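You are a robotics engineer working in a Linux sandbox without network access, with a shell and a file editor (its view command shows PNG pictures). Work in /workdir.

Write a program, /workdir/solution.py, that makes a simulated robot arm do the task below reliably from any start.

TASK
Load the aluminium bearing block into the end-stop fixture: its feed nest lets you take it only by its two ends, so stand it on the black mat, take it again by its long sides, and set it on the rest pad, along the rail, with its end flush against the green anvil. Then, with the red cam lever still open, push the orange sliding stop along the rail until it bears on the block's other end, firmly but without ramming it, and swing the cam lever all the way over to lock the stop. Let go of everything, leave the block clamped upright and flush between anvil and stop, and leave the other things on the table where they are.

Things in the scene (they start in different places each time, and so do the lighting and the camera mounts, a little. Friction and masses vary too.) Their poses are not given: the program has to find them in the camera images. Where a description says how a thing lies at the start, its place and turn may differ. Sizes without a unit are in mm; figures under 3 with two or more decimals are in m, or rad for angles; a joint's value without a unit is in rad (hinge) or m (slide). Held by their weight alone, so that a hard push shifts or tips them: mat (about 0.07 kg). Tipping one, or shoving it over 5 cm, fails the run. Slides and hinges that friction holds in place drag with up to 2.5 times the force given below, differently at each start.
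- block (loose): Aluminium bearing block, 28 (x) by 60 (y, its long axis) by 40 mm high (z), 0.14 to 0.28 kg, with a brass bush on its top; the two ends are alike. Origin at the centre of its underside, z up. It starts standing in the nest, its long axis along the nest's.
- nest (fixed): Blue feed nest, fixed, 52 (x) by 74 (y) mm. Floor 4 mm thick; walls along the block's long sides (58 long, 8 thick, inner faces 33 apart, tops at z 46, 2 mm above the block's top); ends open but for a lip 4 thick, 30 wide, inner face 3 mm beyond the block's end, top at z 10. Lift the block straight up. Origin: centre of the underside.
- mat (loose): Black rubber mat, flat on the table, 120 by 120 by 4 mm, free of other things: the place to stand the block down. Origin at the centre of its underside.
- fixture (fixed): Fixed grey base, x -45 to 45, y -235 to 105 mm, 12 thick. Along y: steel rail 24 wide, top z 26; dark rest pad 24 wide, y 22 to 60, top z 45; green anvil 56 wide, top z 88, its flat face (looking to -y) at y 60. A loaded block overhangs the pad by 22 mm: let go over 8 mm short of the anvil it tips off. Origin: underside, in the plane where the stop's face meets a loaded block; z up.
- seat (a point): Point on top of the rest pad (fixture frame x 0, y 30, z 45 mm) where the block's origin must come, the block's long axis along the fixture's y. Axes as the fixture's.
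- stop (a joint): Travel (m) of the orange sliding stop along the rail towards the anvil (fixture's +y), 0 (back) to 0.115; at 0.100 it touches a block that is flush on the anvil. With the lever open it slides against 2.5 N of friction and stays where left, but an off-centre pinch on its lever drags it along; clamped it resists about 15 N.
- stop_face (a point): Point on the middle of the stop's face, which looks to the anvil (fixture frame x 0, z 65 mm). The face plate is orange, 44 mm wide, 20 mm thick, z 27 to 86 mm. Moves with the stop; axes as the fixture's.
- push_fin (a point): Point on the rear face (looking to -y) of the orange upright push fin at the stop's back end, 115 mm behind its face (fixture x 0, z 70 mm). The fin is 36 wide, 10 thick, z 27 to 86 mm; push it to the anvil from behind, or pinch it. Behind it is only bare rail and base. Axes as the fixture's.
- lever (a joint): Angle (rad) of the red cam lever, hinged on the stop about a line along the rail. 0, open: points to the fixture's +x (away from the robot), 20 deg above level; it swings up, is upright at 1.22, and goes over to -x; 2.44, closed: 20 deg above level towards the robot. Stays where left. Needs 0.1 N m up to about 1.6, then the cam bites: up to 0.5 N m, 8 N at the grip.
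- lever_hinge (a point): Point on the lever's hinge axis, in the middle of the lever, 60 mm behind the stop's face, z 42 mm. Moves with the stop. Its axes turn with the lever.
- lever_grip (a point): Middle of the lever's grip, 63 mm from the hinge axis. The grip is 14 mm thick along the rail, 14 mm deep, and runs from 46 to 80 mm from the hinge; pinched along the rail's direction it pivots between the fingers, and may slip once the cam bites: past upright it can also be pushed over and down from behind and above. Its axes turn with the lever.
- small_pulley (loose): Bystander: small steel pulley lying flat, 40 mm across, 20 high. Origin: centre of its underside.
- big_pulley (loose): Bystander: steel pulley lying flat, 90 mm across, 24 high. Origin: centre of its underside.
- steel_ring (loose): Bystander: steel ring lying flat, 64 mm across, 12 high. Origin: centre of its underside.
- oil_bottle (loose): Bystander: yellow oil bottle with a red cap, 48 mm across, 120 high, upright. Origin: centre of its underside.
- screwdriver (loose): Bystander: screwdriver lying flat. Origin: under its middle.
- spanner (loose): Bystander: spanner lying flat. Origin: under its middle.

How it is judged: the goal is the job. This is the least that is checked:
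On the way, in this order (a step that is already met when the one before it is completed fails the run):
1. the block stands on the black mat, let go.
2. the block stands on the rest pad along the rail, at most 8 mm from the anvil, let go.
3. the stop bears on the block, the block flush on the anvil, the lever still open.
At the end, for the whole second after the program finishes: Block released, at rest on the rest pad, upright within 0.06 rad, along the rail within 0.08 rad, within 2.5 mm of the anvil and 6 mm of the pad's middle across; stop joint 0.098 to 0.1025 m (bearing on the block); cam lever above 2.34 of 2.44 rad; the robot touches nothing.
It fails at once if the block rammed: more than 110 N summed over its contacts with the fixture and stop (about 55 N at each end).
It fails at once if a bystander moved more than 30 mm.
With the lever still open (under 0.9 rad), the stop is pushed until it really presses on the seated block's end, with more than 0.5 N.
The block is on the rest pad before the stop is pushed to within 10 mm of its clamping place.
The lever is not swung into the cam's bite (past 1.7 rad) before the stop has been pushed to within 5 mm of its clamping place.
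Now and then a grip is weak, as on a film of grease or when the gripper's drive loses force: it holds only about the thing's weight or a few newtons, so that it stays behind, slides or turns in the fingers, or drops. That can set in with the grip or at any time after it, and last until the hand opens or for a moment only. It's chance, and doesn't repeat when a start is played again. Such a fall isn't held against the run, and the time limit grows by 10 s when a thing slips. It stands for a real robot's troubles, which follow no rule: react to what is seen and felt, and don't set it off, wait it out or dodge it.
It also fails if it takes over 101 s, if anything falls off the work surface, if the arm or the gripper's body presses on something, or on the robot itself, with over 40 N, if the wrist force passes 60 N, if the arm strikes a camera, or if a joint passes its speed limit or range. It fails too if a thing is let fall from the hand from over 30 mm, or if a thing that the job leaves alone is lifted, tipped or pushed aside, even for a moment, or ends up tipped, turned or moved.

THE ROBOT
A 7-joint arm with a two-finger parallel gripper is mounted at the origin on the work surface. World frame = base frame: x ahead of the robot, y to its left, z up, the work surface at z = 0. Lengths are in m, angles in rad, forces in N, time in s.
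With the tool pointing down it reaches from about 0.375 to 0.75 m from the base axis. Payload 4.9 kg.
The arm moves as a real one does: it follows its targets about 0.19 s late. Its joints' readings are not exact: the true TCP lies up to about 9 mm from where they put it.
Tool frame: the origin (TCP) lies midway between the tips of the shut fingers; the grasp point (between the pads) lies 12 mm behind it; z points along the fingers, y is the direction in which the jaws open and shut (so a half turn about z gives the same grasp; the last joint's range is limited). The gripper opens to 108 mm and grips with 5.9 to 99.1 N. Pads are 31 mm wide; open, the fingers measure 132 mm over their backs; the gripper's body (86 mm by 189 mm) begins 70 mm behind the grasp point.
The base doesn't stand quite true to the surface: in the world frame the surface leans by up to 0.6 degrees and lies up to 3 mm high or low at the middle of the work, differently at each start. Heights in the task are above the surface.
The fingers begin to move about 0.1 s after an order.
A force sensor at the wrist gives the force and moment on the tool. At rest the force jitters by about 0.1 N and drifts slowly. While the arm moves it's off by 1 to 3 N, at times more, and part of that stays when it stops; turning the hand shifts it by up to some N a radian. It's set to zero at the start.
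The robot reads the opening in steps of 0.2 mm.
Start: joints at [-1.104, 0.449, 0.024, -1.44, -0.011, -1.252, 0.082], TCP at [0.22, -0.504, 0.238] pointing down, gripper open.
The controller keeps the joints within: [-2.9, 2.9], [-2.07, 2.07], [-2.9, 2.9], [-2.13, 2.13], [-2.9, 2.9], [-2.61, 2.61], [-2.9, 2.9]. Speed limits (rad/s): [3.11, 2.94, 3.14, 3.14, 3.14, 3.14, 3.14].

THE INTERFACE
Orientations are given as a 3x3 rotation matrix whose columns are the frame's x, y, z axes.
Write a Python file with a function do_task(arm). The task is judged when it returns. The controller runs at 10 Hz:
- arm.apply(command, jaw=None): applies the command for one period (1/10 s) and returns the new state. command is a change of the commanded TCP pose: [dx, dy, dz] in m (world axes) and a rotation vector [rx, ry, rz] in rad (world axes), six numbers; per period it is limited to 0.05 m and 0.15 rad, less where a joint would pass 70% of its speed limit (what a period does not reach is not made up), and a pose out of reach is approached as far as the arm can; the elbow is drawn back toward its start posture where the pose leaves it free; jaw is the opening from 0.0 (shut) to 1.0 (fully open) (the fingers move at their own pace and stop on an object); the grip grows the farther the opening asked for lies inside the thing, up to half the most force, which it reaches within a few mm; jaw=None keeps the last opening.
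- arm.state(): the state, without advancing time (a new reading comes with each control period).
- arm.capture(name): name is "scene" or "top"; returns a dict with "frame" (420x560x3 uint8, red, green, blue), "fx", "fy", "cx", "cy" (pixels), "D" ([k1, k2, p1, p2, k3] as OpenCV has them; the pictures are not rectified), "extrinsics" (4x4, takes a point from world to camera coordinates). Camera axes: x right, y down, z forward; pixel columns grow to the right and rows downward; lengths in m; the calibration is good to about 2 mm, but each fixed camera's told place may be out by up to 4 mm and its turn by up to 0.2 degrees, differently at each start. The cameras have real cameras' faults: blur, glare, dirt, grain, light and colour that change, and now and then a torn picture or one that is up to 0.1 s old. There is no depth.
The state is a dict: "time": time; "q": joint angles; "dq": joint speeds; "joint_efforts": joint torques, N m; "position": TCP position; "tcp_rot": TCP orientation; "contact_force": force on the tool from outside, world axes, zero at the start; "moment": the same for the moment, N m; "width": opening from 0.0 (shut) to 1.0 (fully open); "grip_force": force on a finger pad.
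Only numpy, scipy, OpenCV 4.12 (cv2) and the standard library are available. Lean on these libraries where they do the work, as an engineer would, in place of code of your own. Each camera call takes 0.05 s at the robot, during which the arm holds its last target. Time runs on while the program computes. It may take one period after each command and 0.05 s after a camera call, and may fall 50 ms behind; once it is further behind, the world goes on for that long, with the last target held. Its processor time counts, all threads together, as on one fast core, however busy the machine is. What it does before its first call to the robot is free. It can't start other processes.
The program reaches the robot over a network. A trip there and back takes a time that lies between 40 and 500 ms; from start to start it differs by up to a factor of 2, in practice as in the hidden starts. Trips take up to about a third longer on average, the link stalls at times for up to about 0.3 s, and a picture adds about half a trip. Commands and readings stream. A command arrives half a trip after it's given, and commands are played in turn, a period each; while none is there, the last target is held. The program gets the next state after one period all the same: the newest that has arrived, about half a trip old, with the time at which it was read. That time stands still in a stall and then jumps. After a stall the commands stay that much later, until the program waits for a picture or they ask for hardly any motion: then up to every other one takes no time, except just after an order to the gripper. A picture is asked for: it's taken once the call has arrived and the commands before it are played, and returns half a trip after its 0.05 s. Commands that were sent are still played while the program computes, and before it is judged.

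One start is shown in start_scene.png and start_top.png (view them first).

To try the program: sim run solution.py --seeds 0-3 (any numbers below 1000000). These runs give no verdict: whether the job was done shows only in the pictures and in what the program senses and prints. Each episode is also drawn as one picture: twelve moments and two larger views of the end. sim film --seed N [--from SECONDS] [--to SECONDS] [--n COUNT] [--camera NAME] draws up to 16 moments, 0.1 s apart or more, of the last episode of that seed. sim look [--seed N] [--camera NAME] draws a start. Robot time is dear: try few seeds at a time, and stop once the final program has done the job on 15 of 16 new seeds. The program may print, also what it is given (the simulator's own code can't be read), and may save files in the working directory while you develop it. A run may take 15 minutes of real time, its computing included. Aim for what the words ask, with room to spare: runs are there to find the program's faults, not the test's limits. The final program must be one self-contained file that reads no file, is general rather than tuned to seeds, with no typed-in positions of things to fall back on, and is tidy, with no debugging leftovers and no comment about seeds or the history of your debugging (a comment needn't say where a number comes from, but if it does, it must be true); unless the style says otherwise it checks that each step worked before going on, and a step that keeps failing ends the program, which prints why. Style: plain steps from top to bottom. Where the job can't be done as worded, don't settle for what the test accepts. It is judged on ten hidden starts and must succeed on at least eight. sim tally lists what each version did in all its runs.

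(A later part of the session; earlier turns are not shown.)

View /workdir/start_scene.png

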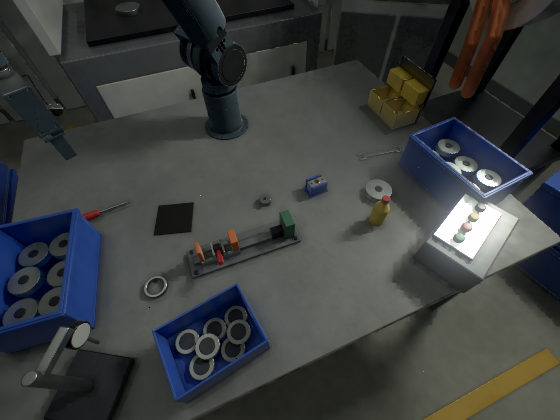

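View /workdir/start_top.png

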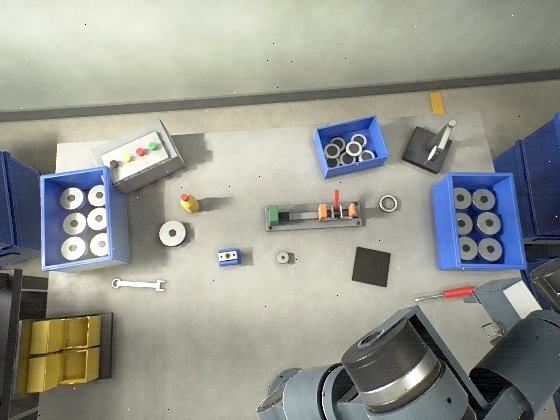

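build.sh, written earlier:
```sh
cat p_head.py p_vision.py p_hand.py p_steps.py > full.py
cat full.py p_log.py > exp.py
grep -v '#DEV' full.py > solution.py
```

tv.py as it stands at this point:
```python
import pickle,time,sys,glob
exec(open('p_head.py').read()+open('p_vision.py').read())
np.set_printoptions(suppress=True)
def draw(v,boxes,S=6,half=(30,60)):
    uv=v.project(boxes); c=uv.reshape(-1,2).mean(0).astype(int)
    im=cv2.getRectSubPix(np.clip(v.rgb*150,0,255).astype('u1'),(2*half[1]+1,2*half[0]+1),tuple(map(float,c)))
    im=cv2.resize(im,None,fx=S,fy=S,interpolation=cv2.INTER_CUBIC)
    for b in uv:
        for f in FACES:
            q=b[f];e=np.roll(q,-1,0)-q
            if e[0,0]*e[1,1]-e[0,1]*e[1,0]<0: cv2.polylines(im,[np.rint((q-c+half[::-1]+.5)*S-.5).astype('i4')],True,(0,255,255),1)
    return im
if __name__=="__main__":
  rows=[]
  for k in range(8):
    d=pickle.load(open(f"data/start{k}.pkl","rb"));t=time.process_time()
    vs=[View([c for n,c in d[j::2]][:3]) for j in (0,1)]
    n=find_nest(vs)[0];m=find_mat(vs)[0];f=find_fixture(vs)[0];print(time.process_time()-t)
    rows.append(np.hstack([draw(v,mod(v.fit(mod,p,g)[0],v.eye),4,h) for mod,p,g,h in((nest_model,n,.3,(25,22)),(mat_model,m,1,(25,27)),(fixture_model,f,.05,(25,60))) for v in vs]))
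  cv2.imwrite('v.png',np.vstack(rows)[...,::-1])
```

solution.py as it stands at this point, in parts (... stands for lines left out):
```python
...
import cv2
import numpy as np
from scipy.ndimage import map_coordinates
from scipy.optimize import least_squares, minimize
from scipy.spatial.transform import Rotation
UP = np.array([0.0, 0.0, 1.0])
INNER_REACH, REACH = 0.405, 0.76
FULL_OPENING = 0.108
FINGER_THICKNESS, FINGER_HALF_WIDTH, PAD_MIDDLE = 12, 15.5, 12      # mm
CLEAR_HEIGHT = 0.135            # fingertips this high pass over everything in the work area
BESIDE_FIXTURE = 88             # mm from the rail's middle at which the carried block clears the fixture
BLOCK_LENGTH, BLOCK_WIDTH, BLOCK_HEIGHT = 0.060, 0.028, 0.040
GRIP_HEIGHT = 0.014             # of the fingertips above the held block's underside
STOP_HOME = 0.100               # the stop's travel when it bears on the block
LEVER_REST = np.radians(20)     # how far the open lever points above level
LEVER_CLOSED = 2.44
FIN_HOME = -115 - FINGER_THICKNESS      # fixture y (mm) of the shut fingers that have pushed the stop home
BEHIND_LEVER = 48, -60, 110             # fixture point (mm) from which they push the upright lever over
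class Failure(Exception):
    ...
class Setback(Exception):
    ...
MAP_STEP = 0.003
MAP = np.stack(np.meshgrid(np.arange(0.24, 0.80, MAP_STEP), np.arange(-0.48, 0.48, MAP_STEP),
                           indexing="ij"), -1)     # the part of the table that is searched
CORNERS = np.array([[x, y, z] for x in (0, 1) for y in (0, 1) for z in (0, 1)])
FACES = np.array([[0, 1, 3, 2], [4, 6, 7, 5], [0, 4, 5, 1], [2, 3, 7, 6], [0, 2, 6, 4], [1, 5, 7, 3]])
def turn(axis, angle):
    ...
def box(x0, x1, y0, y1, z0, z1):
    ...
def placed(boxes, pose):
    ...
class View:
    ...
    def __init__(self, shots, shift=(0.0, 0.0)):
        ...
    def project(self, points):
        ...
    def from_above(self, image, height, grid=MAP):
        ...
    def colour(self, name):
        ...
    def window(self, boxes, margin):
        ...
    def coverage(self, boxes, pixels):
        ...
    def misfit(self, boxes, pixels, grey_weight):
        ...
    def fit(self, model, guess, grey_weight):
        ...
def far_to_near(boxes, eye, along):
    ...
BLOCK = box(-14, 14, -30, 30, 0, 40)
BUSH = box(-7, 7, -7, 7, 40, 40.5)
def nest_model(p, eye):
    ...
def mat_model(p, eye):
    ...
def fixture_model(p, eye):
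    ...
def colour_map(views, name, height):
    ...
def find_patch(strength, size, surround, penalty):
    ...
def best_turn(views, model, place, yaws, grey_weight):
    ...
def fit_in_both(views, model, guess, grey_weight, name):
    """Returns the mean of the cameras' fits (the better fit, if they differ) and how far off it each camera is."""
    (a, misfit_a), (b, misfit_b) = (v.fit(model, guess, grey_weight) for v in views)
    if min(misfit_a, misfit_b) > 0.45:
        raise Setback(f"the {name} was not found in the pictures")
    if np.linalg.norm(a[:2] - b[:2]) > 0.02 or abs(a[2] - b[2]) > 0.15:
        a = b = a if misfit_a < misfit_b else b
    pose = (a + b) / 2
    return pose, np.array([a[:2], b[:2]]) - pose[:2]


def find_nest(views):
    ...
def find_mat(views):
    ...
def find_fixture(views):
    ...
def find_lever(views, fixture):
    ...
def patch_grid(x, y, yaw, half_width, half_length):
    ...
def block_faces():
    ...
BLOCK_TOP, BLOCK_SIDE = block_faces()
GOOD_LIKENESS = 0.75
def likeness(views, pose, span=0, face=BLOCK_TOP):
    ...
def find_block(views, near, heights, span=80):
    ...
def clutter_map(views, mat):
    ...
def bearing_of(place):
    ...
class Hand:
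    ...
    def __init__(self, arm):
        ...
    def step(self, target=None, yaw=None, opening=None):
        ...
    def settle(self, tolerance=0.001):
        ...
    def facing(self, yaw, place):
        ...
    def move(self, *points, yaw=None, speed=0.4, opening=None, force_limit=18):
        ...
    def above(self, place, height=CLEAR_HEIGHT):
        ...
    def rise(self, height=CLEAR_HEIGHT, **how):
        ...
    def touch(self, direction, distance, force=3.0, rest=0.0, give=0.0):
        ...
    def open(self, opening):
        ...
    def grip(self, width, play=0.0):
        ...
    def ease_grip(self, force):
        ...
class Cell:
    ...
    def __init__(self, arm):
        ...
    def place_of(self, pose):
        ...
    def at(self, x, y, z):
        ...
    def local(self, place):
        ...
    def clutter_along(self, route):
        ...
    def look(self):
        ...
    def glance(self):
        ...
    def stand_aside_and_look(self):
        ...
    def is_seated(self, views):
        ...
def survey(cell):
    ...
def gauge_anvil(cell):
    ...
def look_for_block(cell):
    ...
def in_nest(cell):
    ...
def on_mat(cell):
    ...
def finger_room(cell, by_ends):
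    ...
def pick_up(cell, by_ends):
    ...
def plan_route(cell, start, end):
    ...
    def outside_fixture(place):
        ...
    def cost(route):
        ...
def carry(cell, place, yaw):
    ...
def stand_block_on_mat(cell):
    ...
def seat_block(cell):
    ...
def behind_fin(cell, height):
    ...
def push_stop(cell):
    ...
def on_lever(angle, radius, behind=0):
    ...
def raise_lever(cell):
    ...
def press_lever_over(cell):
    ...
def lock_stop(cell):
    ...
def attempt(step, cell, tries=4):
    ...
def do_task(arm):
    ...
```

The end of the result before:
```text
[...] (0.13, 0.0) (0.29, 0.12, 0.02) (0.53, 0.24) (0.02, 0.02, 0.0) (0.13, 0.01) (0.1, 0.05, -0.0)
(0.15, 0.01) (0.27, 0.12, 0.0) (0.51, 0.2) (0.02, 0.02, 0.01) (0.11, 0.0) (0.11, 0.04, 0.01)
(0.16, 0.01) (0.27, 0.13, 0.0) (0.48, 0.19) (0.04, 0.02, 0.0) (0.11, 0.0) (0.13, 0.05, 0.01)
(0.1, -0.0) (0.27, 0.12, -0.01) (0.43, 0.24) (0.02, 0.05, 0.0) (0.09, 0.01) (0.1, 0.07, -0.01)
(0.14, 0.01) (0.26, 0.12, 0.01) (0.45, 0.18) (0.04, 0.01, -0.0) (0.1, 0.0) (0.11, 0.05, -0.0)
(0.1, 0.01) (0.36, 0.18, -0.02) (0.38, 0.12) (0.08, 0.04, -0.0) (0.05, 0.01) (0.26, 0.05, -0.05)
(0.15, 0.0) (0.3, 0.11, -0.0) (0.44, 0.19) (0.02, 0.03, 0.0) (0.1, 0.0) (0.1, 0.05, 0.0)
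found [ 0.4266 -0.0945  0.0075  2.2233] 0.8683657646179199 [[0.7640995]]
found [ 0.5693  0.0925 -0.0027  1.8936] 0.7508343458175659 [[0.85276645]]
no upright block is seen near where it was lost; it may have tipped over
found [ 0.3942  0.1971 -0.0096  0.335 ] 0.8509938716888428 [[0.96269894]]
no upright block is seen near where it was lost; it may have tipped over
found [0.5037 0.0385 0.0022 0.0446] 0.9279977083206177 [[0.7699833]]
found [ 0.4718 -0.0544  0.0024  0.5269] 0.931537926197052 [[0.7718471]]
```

```bash
cd /workdir; python3 - <<'E'
s=open('p_vision.py').read()
a='''    pose = (a + b) / 2
'''
assert a in s
s=s.replace(a,a+'''    pose[2:] = np.average([a[2:], b[2:]], axis=0, weights=[misfit_b, misfit_a])    # trust the clearer picture
''')
open('p_vision.py','w').write(s)
E
sh build.sh; awk 'length>120{print FILENAME": "FNR}' solution.py; sed -n '1,40p;250,$p' solution.py
```

```bash
cd /workdir; sim run solution.py --seeds 100-103
```

```text
"""Loads the bearing block into the end-stop fixture and locks the stop.

The two cameras give the places of the nest, the mat and the fixture. Touching the anvil then ties the
cameras' frame to the arm's. The steps of the job are listed in do_task, at the end of the file.
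Lengths are in m, except in box(), Cell.at() and Cell.local(), which use the drawing's mm.
"""
import cv2
import numpy as np
from scipy.ndimage import map_coordinates
from scipy.optimize import least_squares, minimize
from scipy.spatial.transform import Rotation

UP = np.array([0.0, 0.0, 1.0])
INNER_REACH, REACH = 0.405, 0.76
FULL_OPENING = 0.108
FINGER_THICKNESS, FINGER_HALF_WIDTH, PAD_MIDDLE = 12, 15.5, 12      # mm
CLEAR_HEIGHT = 0.135            # fingertips this high pass over everything in the work area
BESIDE_FIXTURE = 88             # mm from the rail's middle at which the carried block clears the fixture
BLOCK_LENGTH, BLOCK_WIDTH, BLOCK_HEIGHT = 0.060, 0.028, 0.040
GRIP_HEIGHT = 0.014             # of the fingertips above the held block's underside
STOP_HOME = 0.100               # the stop's travel when it bears on the block
LEVER_REST = np.radians(20)     # how far the open lever points above level
LEVER_CLOSED = 2.44
FIN_HOME = -115 - FINGER_THICKNESS      # fixture y (mm) of the shut fingers that have pushed the stop home
BEHIND_LEVER = 48, -60, 110             # fixture point (mm) from which they push the upright lever over


class Failure(Exception):
    """The job cannot go on."""


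class Setback(Exception):
    """A step went wrong and may be tried again."""


# ------------------------------------------------------------------ seeing

MAP_STEP = 0.003
MAP = np.stack(np.meshgrid(np.arange(0.24, 0.80, MAP_STEP), np.arange(-0.48, 0.48, MAP_STEP),
                           indexing="ij"), -1)     # the part of the table that is searched
    top[np.hypot(x, y) < 6.5] = 0.3, 0.25, 0.15
    top[np.hypot(x, abs(y) - 21) < 3.2] = 0.25
    side[np.hypot(x, y) < 6.5] = 0.25
    return cv2.GaussianBlur(top, (0, 0), 1.1), cv2.GaussianBlur(side, (0, 0), 1.1)


BLOCK_TOP, BLOCK_SIDE = block_faces()
GOOD_LIKENESS = 0.75


def likeness(views, pose, span=0, face=BLOCK_TOP):
    """How much the pictures look like the block standing at pose = (x, y, z, yaw), or up to span cells from it."""
    x, y, z, yaw = pose
    grid = patch_grid(x, y, yaw, 7 + span, 18 + span)
    return np.mean([cv2.matchTemplate(v.from_above(v.rgb, z + BLOCK_HEIGHT, grid), face, cv2.TM_CCOEFF_NORMED)
                    for v in views], axis=0)


def find_block(views, near, heights, span=80):
    """The pose (x, y, z, yaw) of the block, standing upright near a place at about one of these heights."""
    candidates = []
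    for z in heights:
        for yaw in np.arange(0, np.pi, 0.2):
            scores = likeness(views, (*near, z, yaw), span)
            best = np.unravel_index(scores.argmax(), scores.shape)
            candidates.append((scores[best], (*patch_grid(*near, yaw, span, span)[best], z, yaw)))
    guess = np.array(max(candidates)[1])
    result = minimize(lambda pose: -likeness(views, pose).item(), guess, method="Nelder-Mead", options={
        "initial_simplex": guess + np.vstack([np.zeros(4), np.diag([0.002, 0.002, 0.003, 0.1])]), "maxfev": 120})
    if -result.fun < max(GOOD_LIKENESS, likeness(views, result.x, face=BLOCK_SIDE).item()):
        raise Setback("no upright block is seen near where it was lost; it may have tipped over")
    return result.x


def clutter_map(views, mat):
    """How near each place of MAP is to the outline of something other than the mat, from 0 to 1."""
    outlines = 0
    for v in views:
        grey = cv2.GaussianBlur(v.from_above(cv2.medianBlur(v.rgb.mean(2), 3), 0.012), (0, 0), 1)
        edges = cv2.morphologyEx(grey, cv2.MORPH_GRADIENT, np.ones((3, 3)))
        outlines = outlines + np.clip((edges - 2.5 * np.median(edges)) / 0.08, 0, 1) / len(views)
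    outlines[abs((MAP - mat[:2]) @ turn("z", mat[2])[:2, :2]).max(2) < 0.082] = 0
    distance = MAP_STEP * cv2.distanceTransform((outlines < 0.6).astype(np.uint8), cv2.DIST_L2, 5)
    return np.interp(distance, (0.015, 0.055), (1, 0))


# ------------------------------------------------------------------ moving

def bearing_of(place):
    return np.arctan2(place[1], place[0])


class Hand:
    """The gripper, pointing down. At yaw 0 its jaws close along the world's y axis."""

    def __init__(self, arm):
        self.arm = arm
        self.state = arm.state()
        self.target, self.rotation = self.position.copy(), self.state["tcp_rot"].copy()
        self.yaw = bearing_of(self.rotation[:, 0])
        self.opening = None
        self.held_width = None
        self.last_held_at = self.position

    position = property(lambda self: self.state["position"])
    force = property(lambda self: self.state["contact_force"])
    width = property(lambda self: self.state["width"] * FULL_OPENING)
    grip_force = property(lambda self: self.state["grip_force"])

    def step(self, target=None, yaw=None, opening=None):
        """One control period. Raises Setback if the thing that was held is gone."""
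        target = self.target if target is None else np.array(target)
        self.yaw = self.yaw if yaw is None else yaw
        rotation = turn("z", self.yaw) @ np.diag([1.0, -1.0, -1.0])
        twist = Rotation.from_matrix(rotation @ self.rotation.T).as_rotvec()
        jaw = None
        if opening is not None and opening != self.opening:
            self.opening, jaw = opening, np.clip(opening / FULL_OPENING, 0, 1)
        self.state = self.arm.apply(np.r_[target - self.target, twist], jaw)
        self.target, self.rotation = target, rotation
        if self.held_width and self.width < self.held_width - 0.003:
            self.held_width = None
            raise Setback("it slipped out of the fingers")
        if self.held_width:
            self.last_held_at = self.position

    def settle(self, tolerance=0.001):
        """Waits for the arm to catch up with its target. What the controller left out of a move is asked again."""
        for _ in range(12):
            self.step()
            shortfall, joint_speed = np.linalg.norm(self.position - self.target), abs(self.state["dq"]).max()
            if shortfall < tolerance and joint_speed < 50 * tolerance:
                return
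        if shortfall > 0.002 and joint_speed < 0.02 and np.linalg.norm(self.force) < 5:
            target = self.target
            self.target, self.rotation = self.position, self.state["tcp_rot"]
            self.move(target, speed=0.05)

    def facing(self, yaw, place):
        """Of the half turns that give this grasp at this place, the nearest one within the wrist's range."""
        options = [y for y in yaw + np.pi * np.arange(-3, 4) if abs(y - bearing_of(place)) < 2.2]
        return min(options, key=lambda y: abs(y - self.yaw))

    def move(self, *points, yaw=None, speed=0.4, opening=None, force_limit=18):
        """Moves through the points, speeding up and slowing down evenly. Gives way to what it runs into."""
        path = np.array([self.target, *points])
        along = np.r_[0, np.cumsum(np.linalg.norm(np.diff(path, axis=0), axis=1) + 1e-9)]
        yaws = self.yaw, self.yaw if yaw is None else yaw
        periods = np.arange(1, max(10 * along[-1] / speed + 4, 20 * np.sqrt(along[-1]), 9 * np.ptp(yaws) + 4))
        pace = np.minimum(np.minimum(periods, periods[::-1]), 4)
        least_radius = min(INNER_REACH, *np.hypot(*path[[0, -1], :2].T))
        force_limit += np.linalg.norm(self.force)
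        for count, share in enumerate(np.cumsum(pace) / pace.sum()):
            point = np.array([np.interp(share * along[-1], along, c) for c in path.T])
            point[:2] *= max(1.0, least_radius / np.hypot(*point[:2]))
            self.step(point, np.interp(share, (0, 1), yaws), opening)
            if count > 3 and np.linalg.norm(self.force) > force_limit:
                self.step(self.target + np.clip(self.position - self.target, -0.028, 0.028))
                raise Setback("the hand ran into something")

    def above(self, place, height=CLEAR_HEIGHT):
        return np.r_[place[:2], height]

    def rise(self, height=CLEAR_HEIGHT, **how):
        if self.target[2] < height - 0.005:
            self.move(self.above(self.target, height), **how)

    def touch(self, direction, distance, force=3.0, rest=0.0, give=0.0):
        """Feels along a direction; returns the TCP's place at the contact, or None if there is none.

        The target leads the latest reading by a small distance only, which bounds the force however late
        the readings come. The arm is stiffest downwards, the more so the nearer to its base.
        `give` is how far a load already deflects it. The target is left `rest` beyond the contact."""
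        lead = 0.0044 * np.hypot(*self.target[:2]) if abs(direction[2]) > 0.5 else 0.0045
        self.settle(give + 0.002)
        start, free = self.target, self.force
        for _ in range(int(6 * distance / lead) + 15):
            reached = (self.position - start) @ direction
            if (free - self.force) @ direction > force:
                contact = self.position
                self.step(start + (reached + rest) * direction)
                return contact
            if reached > distance:
                break
            self.step(start + min((self.target - start) @ direction + lead / 2.5, reached + give + lead) * direction)
        self.step(start + reached * direction)
        return None

    def open(self, opening):
        """Lets go, and waits until the fingers are about this far apart."""
        self.held_width = None
        for _ in range(25):
            self.step(opening=opening)
            if abs(self.width - opening) < 0.006 and self.grip_force < 2:
                return
        raise Setback("the fingers did not reach the opening asked for")

    def grip(self, width, play=0.0):
        """Closes on a thing of this width. A fixed one, up to `play` off the middle, draws the hand along."""
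        across, wide = self.rotation[:, 1], self.opening
        opening, closed = width + 2 * play, 0
        for _ in range(40):
            if not play:
                opening = width - 0.007
            elif self.width < opening + 0.012:
                opening = max(opening - 0.002, width - 0.007)
            shift = (self.position - self.target) @ across if play else 0.0
            self.step(self.target + shift * across, opening=opening)
            closed += self.width < width + 0.001 or (opening < width and self.grip_force > 40)
            if closed >= 3:
                break
        found = self.width
        if abs(found - width) > 0.002:
            self.open(wide)
            raise Setback(f"the fingers closed to {1000 * found:.1f} mm, not {1000 * width:.0f} mm")
        self.held_width = width

    def ease_grip(self, force):
        """Lowers the grip to about this force, so that the thing can turn between the pads."""
        pad_stiffness, drive_stiffness = 110e3, 32e3
        self.step(opening=self.width + self.grip_force / pad_stiffness - force / drive_stiffness)


# ------------------------------------------------------------------ the job

class Cell:
    """The hand, the cameras, and what is known of the things on the table."""

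    def __init__(self, arm):
        self.arm, self.hand = arm, Hand(arm)
        self.camera_shifts = np.zeros((2, 2))       # make the two cameras agree with each other
        self.offset = np.zeros(3)                   # from a place as the cameras see it to the arm's reading there
        self.nest = self.mat = self.fixture = None  # (x, y, yaw) as the cameras see them
        self.clutter = None                         # see clutter_map
        self.travel = None                          # of the stop
        self.lever = None                           # its angle; None if it must be looked at
        self.block = None                           # (x, y, z, yaw) as the arm reads it; None if it must be looked for

    yaw = property(lambda self: self.fixture[2])
    axes = property(lambda self: turn("z", self.yaw))

    def place_of(self, pose):
        return np.r_[pose[:2], 0] + self.offset

    def at(self, x, y, z):
        """The arm's reading for a point of the fixture's frame (mm)."""
        return self.place_of(self.fixture) + self.axes @ [x, y, z] / 1000

    def local(self, place):
        """The point of the fixture's frame (mm) for a reading of the arm."""
        return 1000 * (place - self.place_of(self.fixture)) @ self.axes

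    def clutter_along(self, route):
        cells = (route[:, :2] - self.offset[:2] - MAP[0, 0]) / MAP_STEP
        return map_coordinates(self.clutter, cells.T, order=1, mode="nearest")

    def look(self):
        """Both cameras' views, each the median of three pictures."""
        return [View([self.arm.capture(name) for _ in range(3)], shift)
                for name, shift in zip(("top", "scene"), self.camera_shifts)]

    def glance(self):
        """One picture from the scene camera, which sees under the raised hand."""
        self.hand.settle(0.02)
        return [View([self.arm.capture("scene")], self.camera_shifts[1])]

    def stand_aside_and_look(self):
        """Swings the empty hand out of both cameras' way."""
        hand = self.hand
        if hand.target[2] < 0.25:
            bearing = bearing_of(hand.target)
            swing = np.copysign(max(abs(bearing) + 0.55, 0.9), bearing) - bearing
            hand.rise()
            hand.move(turn("z", bearing + swing) @ [0.47, 0, 0.28], yaw=hand.yaw + swing, speed=0.45)
            hand.settle(0.02)
        return self.look()

    def is_seated(self, views):
        """Whether the block is seen upright on the rest pad."""
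        return likeness(views, (*(self.at(0, 30, 45) - self.offset), self.yaw), span=3).max() > GOOD_LIKENESS


def survey(cell):
    """Finds the nest, the mat and the fixture in the pictures."""
    views = cell.look()
    fits = find_nest(views), find_mat(views), find_fixture(views)
    cell.nest, cell.mat, (*cell.fixture, cell.travel, cell.lever) = (pose for pose, _ in fits)
    cell.camera_shifts = np.mean([shifts for _, shifts in fits], axis=0)
    cell.clutter = clutter_map(views, cell.mat)


def gauge_anvil(cell):
    """Touches the anvil's top, sides and face, to learn the offset between cameras and arm."""
    hand = cell.hand
    hand.rise()
    over = cell.at(0, 75, 170)
    hand.move(over, yaw=hand.facing(cell.yaw + np.pi / 2, over), opening=0.025)
    hand.move(cell.at(0, 75, 88 + 13), speed=0.15)
    top = hand.touch(-UP, 0.028, rest=-0.005)
    if top is None:
        raise Setback("the anvil's top was not felt")
    cell.offset += (cell.local(top)[2] - 88) / 1000 * UP

    hand.open(0.090)
    hand.move(cell.at(0, 75, 74))
    hand.settle()
    hand.grip(0.056, play=0.011)
    cell.offset += cell.local(hand.position)[0] / 1000 * cell.axes[:, 0]

    hand.open(0.072)
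    hand.move(cell.at(0, 60 - FINGER_HALF_WIDTH - 13, 74))
    hand.settle(0.003)
    hand.open(0.035)
    face = hand.touch(cell.axes[:, 1], 0.032, rest=-0.005)
    if face is None:
        raise Setback("the anvil's face was not felt")
    cell.offset += (cell.local(face)[1] + FINGER_HALF_WIDTH - 60) / 1000 * cell.axes[:, 1]
    cell.block = np.r_[cell.place_of(cell.nest) + 0.004 * UP, cell.nest[2]]


def look_for_block(cell):
    """Finds the block again after it was lost."""
    near = (cell.hand.last_held_at - cell.offset)[:2]
    pose = find_block(cell.stand_aside_and_look(), near, heights=(0.003, 0.013, 0.046))
    cell.block = pose + np.r_[cell.offset, 0]


def in_nest(cell):
    return np.linalg.norm(cell.block[:3] - cell.place_of(cell.nest)) < 0.02


def on_mat(cell):
    return np.linalg.norm(cell.block[:3] - cell.place_of(cell.mat)) < 0.03


def finger_room(cell, by_ends):
    """The gap between the open fingers and the nest or the fixture, for this grasp of the block."""
    face = 1000 * (cell.travel - STOP_HOME)
    obstacles = [(cell.nest, box(-26, 26, -37, 37, 0, 46))] + [(cell.fixture, b) for b in (
        box(-45, 45, -235, 105, 0, 12), box(-12, 12, -235, 60, 0, 26), box(-12, 12, 22, 60, 0, 45),
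        box(-28, 28, 60, 90, 0, 88), box(-22, 22, face - 115, face, 0, 86), box(0, 80, face - 67, face - 53, 0, 100))]
    inner = 500 * (BLOCK_LENGTH if by_ends else BLOCK_WIDTH)
    spots = np.array([(x, side * (inner + y), 0) for side in (-1, 1) for y in (0, 10, 10 + FINGER_THICKNESS)
                      for x in np.linspace(-FINGER_HALF_WIDTH, FINGER_HALF_WIDTH, 5)]) / 1000
    spots = cell.block[:3] + spots @ turn("z", cell.block[3] + (0 if by_ends else np.pi / 2)).T
    gaps = [np.inf]
    for pose, corners in obstacles:
        if corners[-1, 2] > cell.block[2] - cell.offset[2] + 0.008:
            points = (spots - cell.place_of(pose)) @ turn("z", pose[2])
            gaps.append(np.maximum(corners[0] - points, points - corners[-1])[:, :2].max(1).min())
    return min(gaps)


def pick_up(cell, by_ends):
    """Grips the standing block, and grips it anew if the fingers are felt to have little force."""
    hand = cell.hand
    place, yaw = cell.block[:3], cell.block[3] + (0 if by_ends else np.pi / 2)
    width = BLOCK_LENGTH if by_ends else BLOCK_WIDTH
    play = 0.008 if in_nest(cell) else 0.0
    opening = width + (0.032 if in_nest(cell) or on_mat(cell) else 0.020)
    is_tight = not in_nest(cell) and finger_room(cell, by_ends) < 0.005
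    cell.block, hand.last_held_at = None, place
    is_near = np.linalg.norm((hand.target - place)[:2]) < 0.02
    height = place[2] + 0.060 if is_near else CLEAR_HEIGHT
    hand.rise(height)
    hand.move(hand.above(place, height), yaw=hand.facing(yaw, place), opening=opening)
    hand.move(place + 0.060 * UP)
    hand.settle(0.004)
    if is_tight:
        hand.touch(-UP, 0.060 - GRIP_HEIGHT, rest=-0.001)
        if hand.target[2] > place[2] + GRIP_HEIGHT + 0.005:
            raise Setback("there is no room for the fingers beside the block")
    else:
        hand.move(place + GRIP_HEIGHT * UP, speed=0.08)
    hand.settle()
    for _ in range(3):
        hand.grip(width, play)
        if hand.grip_force > 30:
            return
        print(f"The grip is weak ({hand.grip_force:.0f} N): gripping anew.")
        hand.open(width + 0.016)
    raise Setback("the grip stays weak")


def plan_route(cell, start, end):
    """Places from start to end, on the robot's side of the fixture and past as little clutter as may be."""
    def outside_fixture(place):
        x, y, z = cell.local(place)
        return cell.at(min(x, -BESIDE_FIXTURE), y, z)

    def cost(route):
        barred = (np.hypot(*route[:, :2].T) < INNER_REACH) | (cell.local(route)[:, 0] > 1 - BESIDE_FIXTURE)
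        return np.linalg.norm(np.diff(route, axis=0), axis=1) @ (1 + 4 * cell.clutter_along(route) + 20 * barred)[1:]

    first, last = outside_fixture(start), outside_fixture(end)
    aside = np.cross(UP, last - first) / (np.linalg.norm(last - first) + 1e-9)
    share = np.linspace(0, 1, 40)[:, None]
    bends = np.arange(-0.5, 0.51, 0.05) * np.linalg.norm(last - first)
    routes = [first + share * (last - first) + 3 * share * (1 - share) * ((1 - share) * a + share * b) * aside
              for a in bends for b in bends]
    return np.vstack([np.linspace(start, first, 8), min(routes, key=cost), np.linspace(last, end, 8)])


def carry(cell, place, yaw):
    """Lifts the block straight up and takes it to a place. It travels low, so that it lands upright if it slips."""
    hand = cell.hand
    route = plan_route(cell, hand.above(hand.target, place[2]), place)
    from_nest = np.linalg.norm((route - cell.place_of(cell.nest))[:, :2], axis=1)
    over_nest = np.interp(from_nest, (0.09, 0.12), (0.057, 0.029))
    over_clutter = np.interp(cell.clutter_along(route), (0.6, 1), (0.029, 0.042))
    over_fixture = np.interp(cell.local(route)[:, 0], (-BESIDE_FIXTURE, -60), (0.029, 0.065))
    route[:, 2] = cell.offset[2] + GRIP_HEIGHT + np.max([over_nest, over_clutter, over_fixture], axis=0)
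    route[0, 2] = max(route[0, 2], hand.target[2] + 0.008)
    hand.move(route[0], speed=0.09)
    hand.move(*route[1:], place, yaw=hand.facing(yaw, place), speed=0.16)


def stand_block_on_mat(cell):
    """Takes the block, by its ends if it is in the nest, and stands it in the middle of the mat."""
    hand = cell.hand
    if not hand.held_width:
        if cell.block is None:
            look_for_block(cell)
        if on_mat(cell):
            return
        pick_up(cell, in_nest(cell) or finger_room(cell, False) < min(finger_room(cell, True), 0.003))
    across = 0 if hand.held_width == BLOCK_LENGTH else np.pi / 2
    middle = cell.place_of(cell.mat) + 0.004 * UP
    carry(cell, middle + (GRIP_HEIGHT + 0.023) * UP, hand.yaw)
    contact = hand.touch(-UP, 0.033, force=2.5)
    hand.open(hand.held_width + 0.020)
    if contact is None:
        raise Setback("the block was not felt to touch the mat")
    cell.block = np.r_[hand.position[:2], middle[2], hand.yaw + across]


def seat_block(cell):
    """Takes the block by its long sides and leaves it on the rest pad, against the anvil."""
    hand = cell.hand
    if cell.block is None and not hand.held_width:
        look_for_block(cell)
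    if hand.held_width or in_nest(cell) or finger_room(cell, False) < 0.003:
        stand_block_on_mat(cell)
    pick_up(cell, by_ends=False)
    over_pad = cell.at(0, 25, 45 + 20) + GRIP_HEIGHT * UP
    if np.linalg.norm(hand.target - over_pad) > 0.04:
        carry(cell, over_pad - 0.065 * cell.axes[:, 0], cell.yaw + np.pi / 2)
    hand.rise(over_pad[2], speed=0.09)
    hand.move(over_pad, yaw=hand.facing(cell.yaw + np.pi / 2, over_pad), speed=0.12)
    pad = hand.touch(-UP, 0.029, force=2.5, rest=0.0002)
    if pad is None:
        raise Setback("the block was not felt to touch the rest pad")
    hand.ease_grip(15)
    for _ in range(2):
        anvil = hand.touch(cell.axes[:, 1], 0.037 - cell.local(hand.target)[1] / 1000, force=7, rest=0.0003)
        if anvil is None or cell.local(anvil)[1] > 28.5:
            break
    hand.open(0.046)
    hand.rise()
    hand.move(behind_fin(cell, 135), yaw=hand.facing(cell.yaw, hand.target), opening=0.0)
    if not (cell.is_seated(cell.glance()) or cell.is_seated(cell.stand_aside_and_look())):
        raise Setback("the block is not seen on the rest pad")


def behind_fin(cell, height):
    return cell.at(0, FIN_HOME + 1000 * (cell.travel - STOP_HOME) - 9, height)


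def push_stop(cell):
    """Pushes the stop's fin from behind until the stop bears on the block."""
    hand = cell.hand
    hand.rise()
    hand.move(behind_fin(cell, 135), yaw=hand.facing(cell.yaw, cell.at(0, 0, 0)), opening=0.0)
    hand.move(behind_fin(cell, 64), speed=0.15)
    hand.move(cell.at(0, FIN_HOME - 6, 64), speed=0.05)
    contact = hand.touch(cell.axes[:, 1], 0.010, force=6, rest=-0.005)
    if contact is None:
        raise Setback("the stop was not felt to bear on the block")
    beyond = cell.local(contact)[1] - FIN_HOME
    cell.travel = STOP_HOME + min(beyond, 0) / 1000
    if abs(beyond) > 3:
        raise Setback(f"the stop stands {beyond:+.1f} mm from its clamping place")
    cell.offset += beyond / 1000 * cell.axes[:, 1]
    cell.travel = STOP_HOME


def on_lever(angle, radius, behind=0):
    """A point of the lever in the fixture's frame (mm), `behind` its middle line as it swings."""
    return turn("y", -LEVER_REST - angle) @ [radius, 0, -behind] + [0, -60, 42]


def raise_lever(cell):
    """Pinches the lever lightly, so that it pivots, and swings it just past upright."""
    hand = cell.hand
    towards_anvil = 1.0         # the pinch leans this way, which keeps the stop on the block
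    arc = [cell.at(*on_lever(a, 65) + [0, towards_anvil, -PAD_MIDDLE]) for a in np.linspace(cell.lever, 1.4, 20)]
    hand.rise()
    hand.move(hand.above(arc[0]), yaw=hand.facing(cell.yaw, arc[0]), opening=0.032)
    hand.move(arc[0], speed=0.15)
    hand.settle()
    cell.lever = None
    hand.grip(0.014)
    hand.ease_grip(16)
    hand.move(*arc, speed=0.05, force_limit=30)
    hand.settle(0.003)
    is_held, dragged = hand.grip_force > 1, -60 - cell.local(hand.position)[1]
    hand.open(0.032)
    if dragged > 1:
        cell.travel = STOP_HOME - dragged / 1000
        push_stop(cell)
        raise Setback("the pinch dragged the stop back")
    if not is_held:
        raise Setback("the lever slipped out of the fingers")


def press_lever_over(cell):
    """Pushes the raised lever over and down with the edge of the shut fingertips."""
    hand = cell.hand
    arc = [cell.at(*on_lever(a, 68, behind=7) + [FINGER_HALF_WIDTH, 0, 0]) for a in np.linspace(1.22, 2.35, 20)]
    hand.move(cell.at(*BEHIND_LEVER), speed=0.15)
    hand.settle(0.005)
    hand.open(0.0)
    cell.lever = None
    hand.move(*arc, speed=0.055, force_limit=35)
    onward = (arc[-1] - arc[-2]) / np.linalg.norm(arc[-1] - arc[-2])
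    hand.touch(onward, 0.012, force=5, rest=-0.004, give=0.0018)
    if cell.local(hand.position)[2] > on_lever(LEVER_CLOSED, 68, behind=7)[2] + 3.5:
        raise Setback("the lever did not go all the way over")


def lock_stop(cell):
    """Swings the lever all the way over, withdraws, and looks at the result."""
    hand = cell.hand
    if cell.lever is None:
        if hand.held_width:
            hand.open(0.032)
        cell.lever = find_lever(cell.stand_aside_and_look(), (*cell.fixture, cell.travel))
    if cell.lever < 1.25:
        raise_lever(cell)
    else:
        over = hand.above(cell.at(*BEHIND_LEVER))
        hand.move(over, yaw=hand.facing(cell.yaw, over), opening=0.0)
    press_lever_over(cell)
    hand.move(hand.above(hand.target, 0.1), cell.at(-120, -60, 170))
    for look in (cell.glance, cell.stand_aside_and_look):
        views = look()
        cell.lever = find_lever(views, (*cell.fixture, cell.travel))
        if cell.lever > 2.1 and cell.is_seated(views):
            return
    if cell.lever > 2.1:
        raise Failure("the block is no longer seen on the rest pad")
    raise Setback("the lever is not seen closed")


def attempt(step, cell, tries=4):
    """Runs a step until it works, or gives up."""
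    for _ in range(tries):
        try:
            step(cell)
            print(f"{cell.hand.state['time']:.1f} s, {step.__name__}: done")
            return
        except Setback as setback:
            print(f"{cell.hand.state['time']:.1f} s, {step.__name__}: {setback}")
    raise Failure(f"{step.__name__} failed {tries} times")


def do_task(arm):
    cell = Cell(arm)
    try:
        attempt(survey, cell)
        attempt(gauge_anvil, cell)
        attempt(stand_block_on_mat, cell)
        attempt(seat_block, cell)
        attempt(push_stop, cell)
        attempt(lock_stop, cell)
    except Failure as failure:
        print(f"Stopped: {failure}.")
    else:
        print("The block is clamped.")
```

```text
seed 100: ran (75.1 s, 0.28 s of it while the program computed)
  peaks (forces smoothed over 0.04 s; joint_speed as a share of its limit): {'wrist_N': 20.24, 'joint_speed': 0.49}
  printed:
    0.0 s, survey: done
    17.1 s, gauge_anvil: done
    34.0 s, stand_block_on_mat: done
    53.4 s, seat_block: done
    58.9 s, push_stop: done
    73.5 s, lock_stop: done
    The block is clamped.
seed 101: ran (77.93 s, 0.23 s of it while the program computed)
  peaks (forces smoothed over 0.04 s; joint_speed as a share of its limit): {'wrist_N': 21.43, 'joint_speed': 0.43}
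  printed:
    0.0 s, survey: done
    17.6 s, gauge_anvil: done
    36.4 s, stand_block_on_mat: done
    53.9 s, seat_block: done
    59.4 s, push_stop: done
    76.2 s, lock_stop: done
    The block is clamped.
seed 102: ran (74.08 s, 0.23 s of it while the program computed)
  peaks (forces smoothed over 0.04 s; joint_speed as a share of its limit): {'wrist_N': 20.89, 'joint_speed': 0.4}
  printed:
    0.0 s, survey: done
    17.3 s, gauge_anvil: done
    36.3 s, stand_block_on_mat: done
    55.4 s, seat_block: done
    59.9 s, push_stop: done
    72.5 s, lock_stop: done
    The block is clamped.
seed 103: ran (72.42 s, 0.33 s of it while the program computed)
  peaks (forces smoothed over 0.04 s; joint_speed as a share of its limit): {'wrist_N': 23.74, 'joint_speed': 0.46}
  printed:
    0.0 s, survey: done
    17.3 s, gauge_anvil: done
    35.0 s, stand_block_on_mat: done
    52.1 s, seat_block: done
    56.9 s, push_stop: done
    70.8 s, lock_stop: done
    The block is clamped.
seed 100 drawn, picture: /workdir/pics/film_31_100.png
seed 101 drawn, picture: /workdir/pics/film_31_101.png
seed 102 drawn, picture: /workdir/pics/film_31_102.png
seed 103 drawn, picture: /workdir/pics/film_31_103.png
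4 run
```

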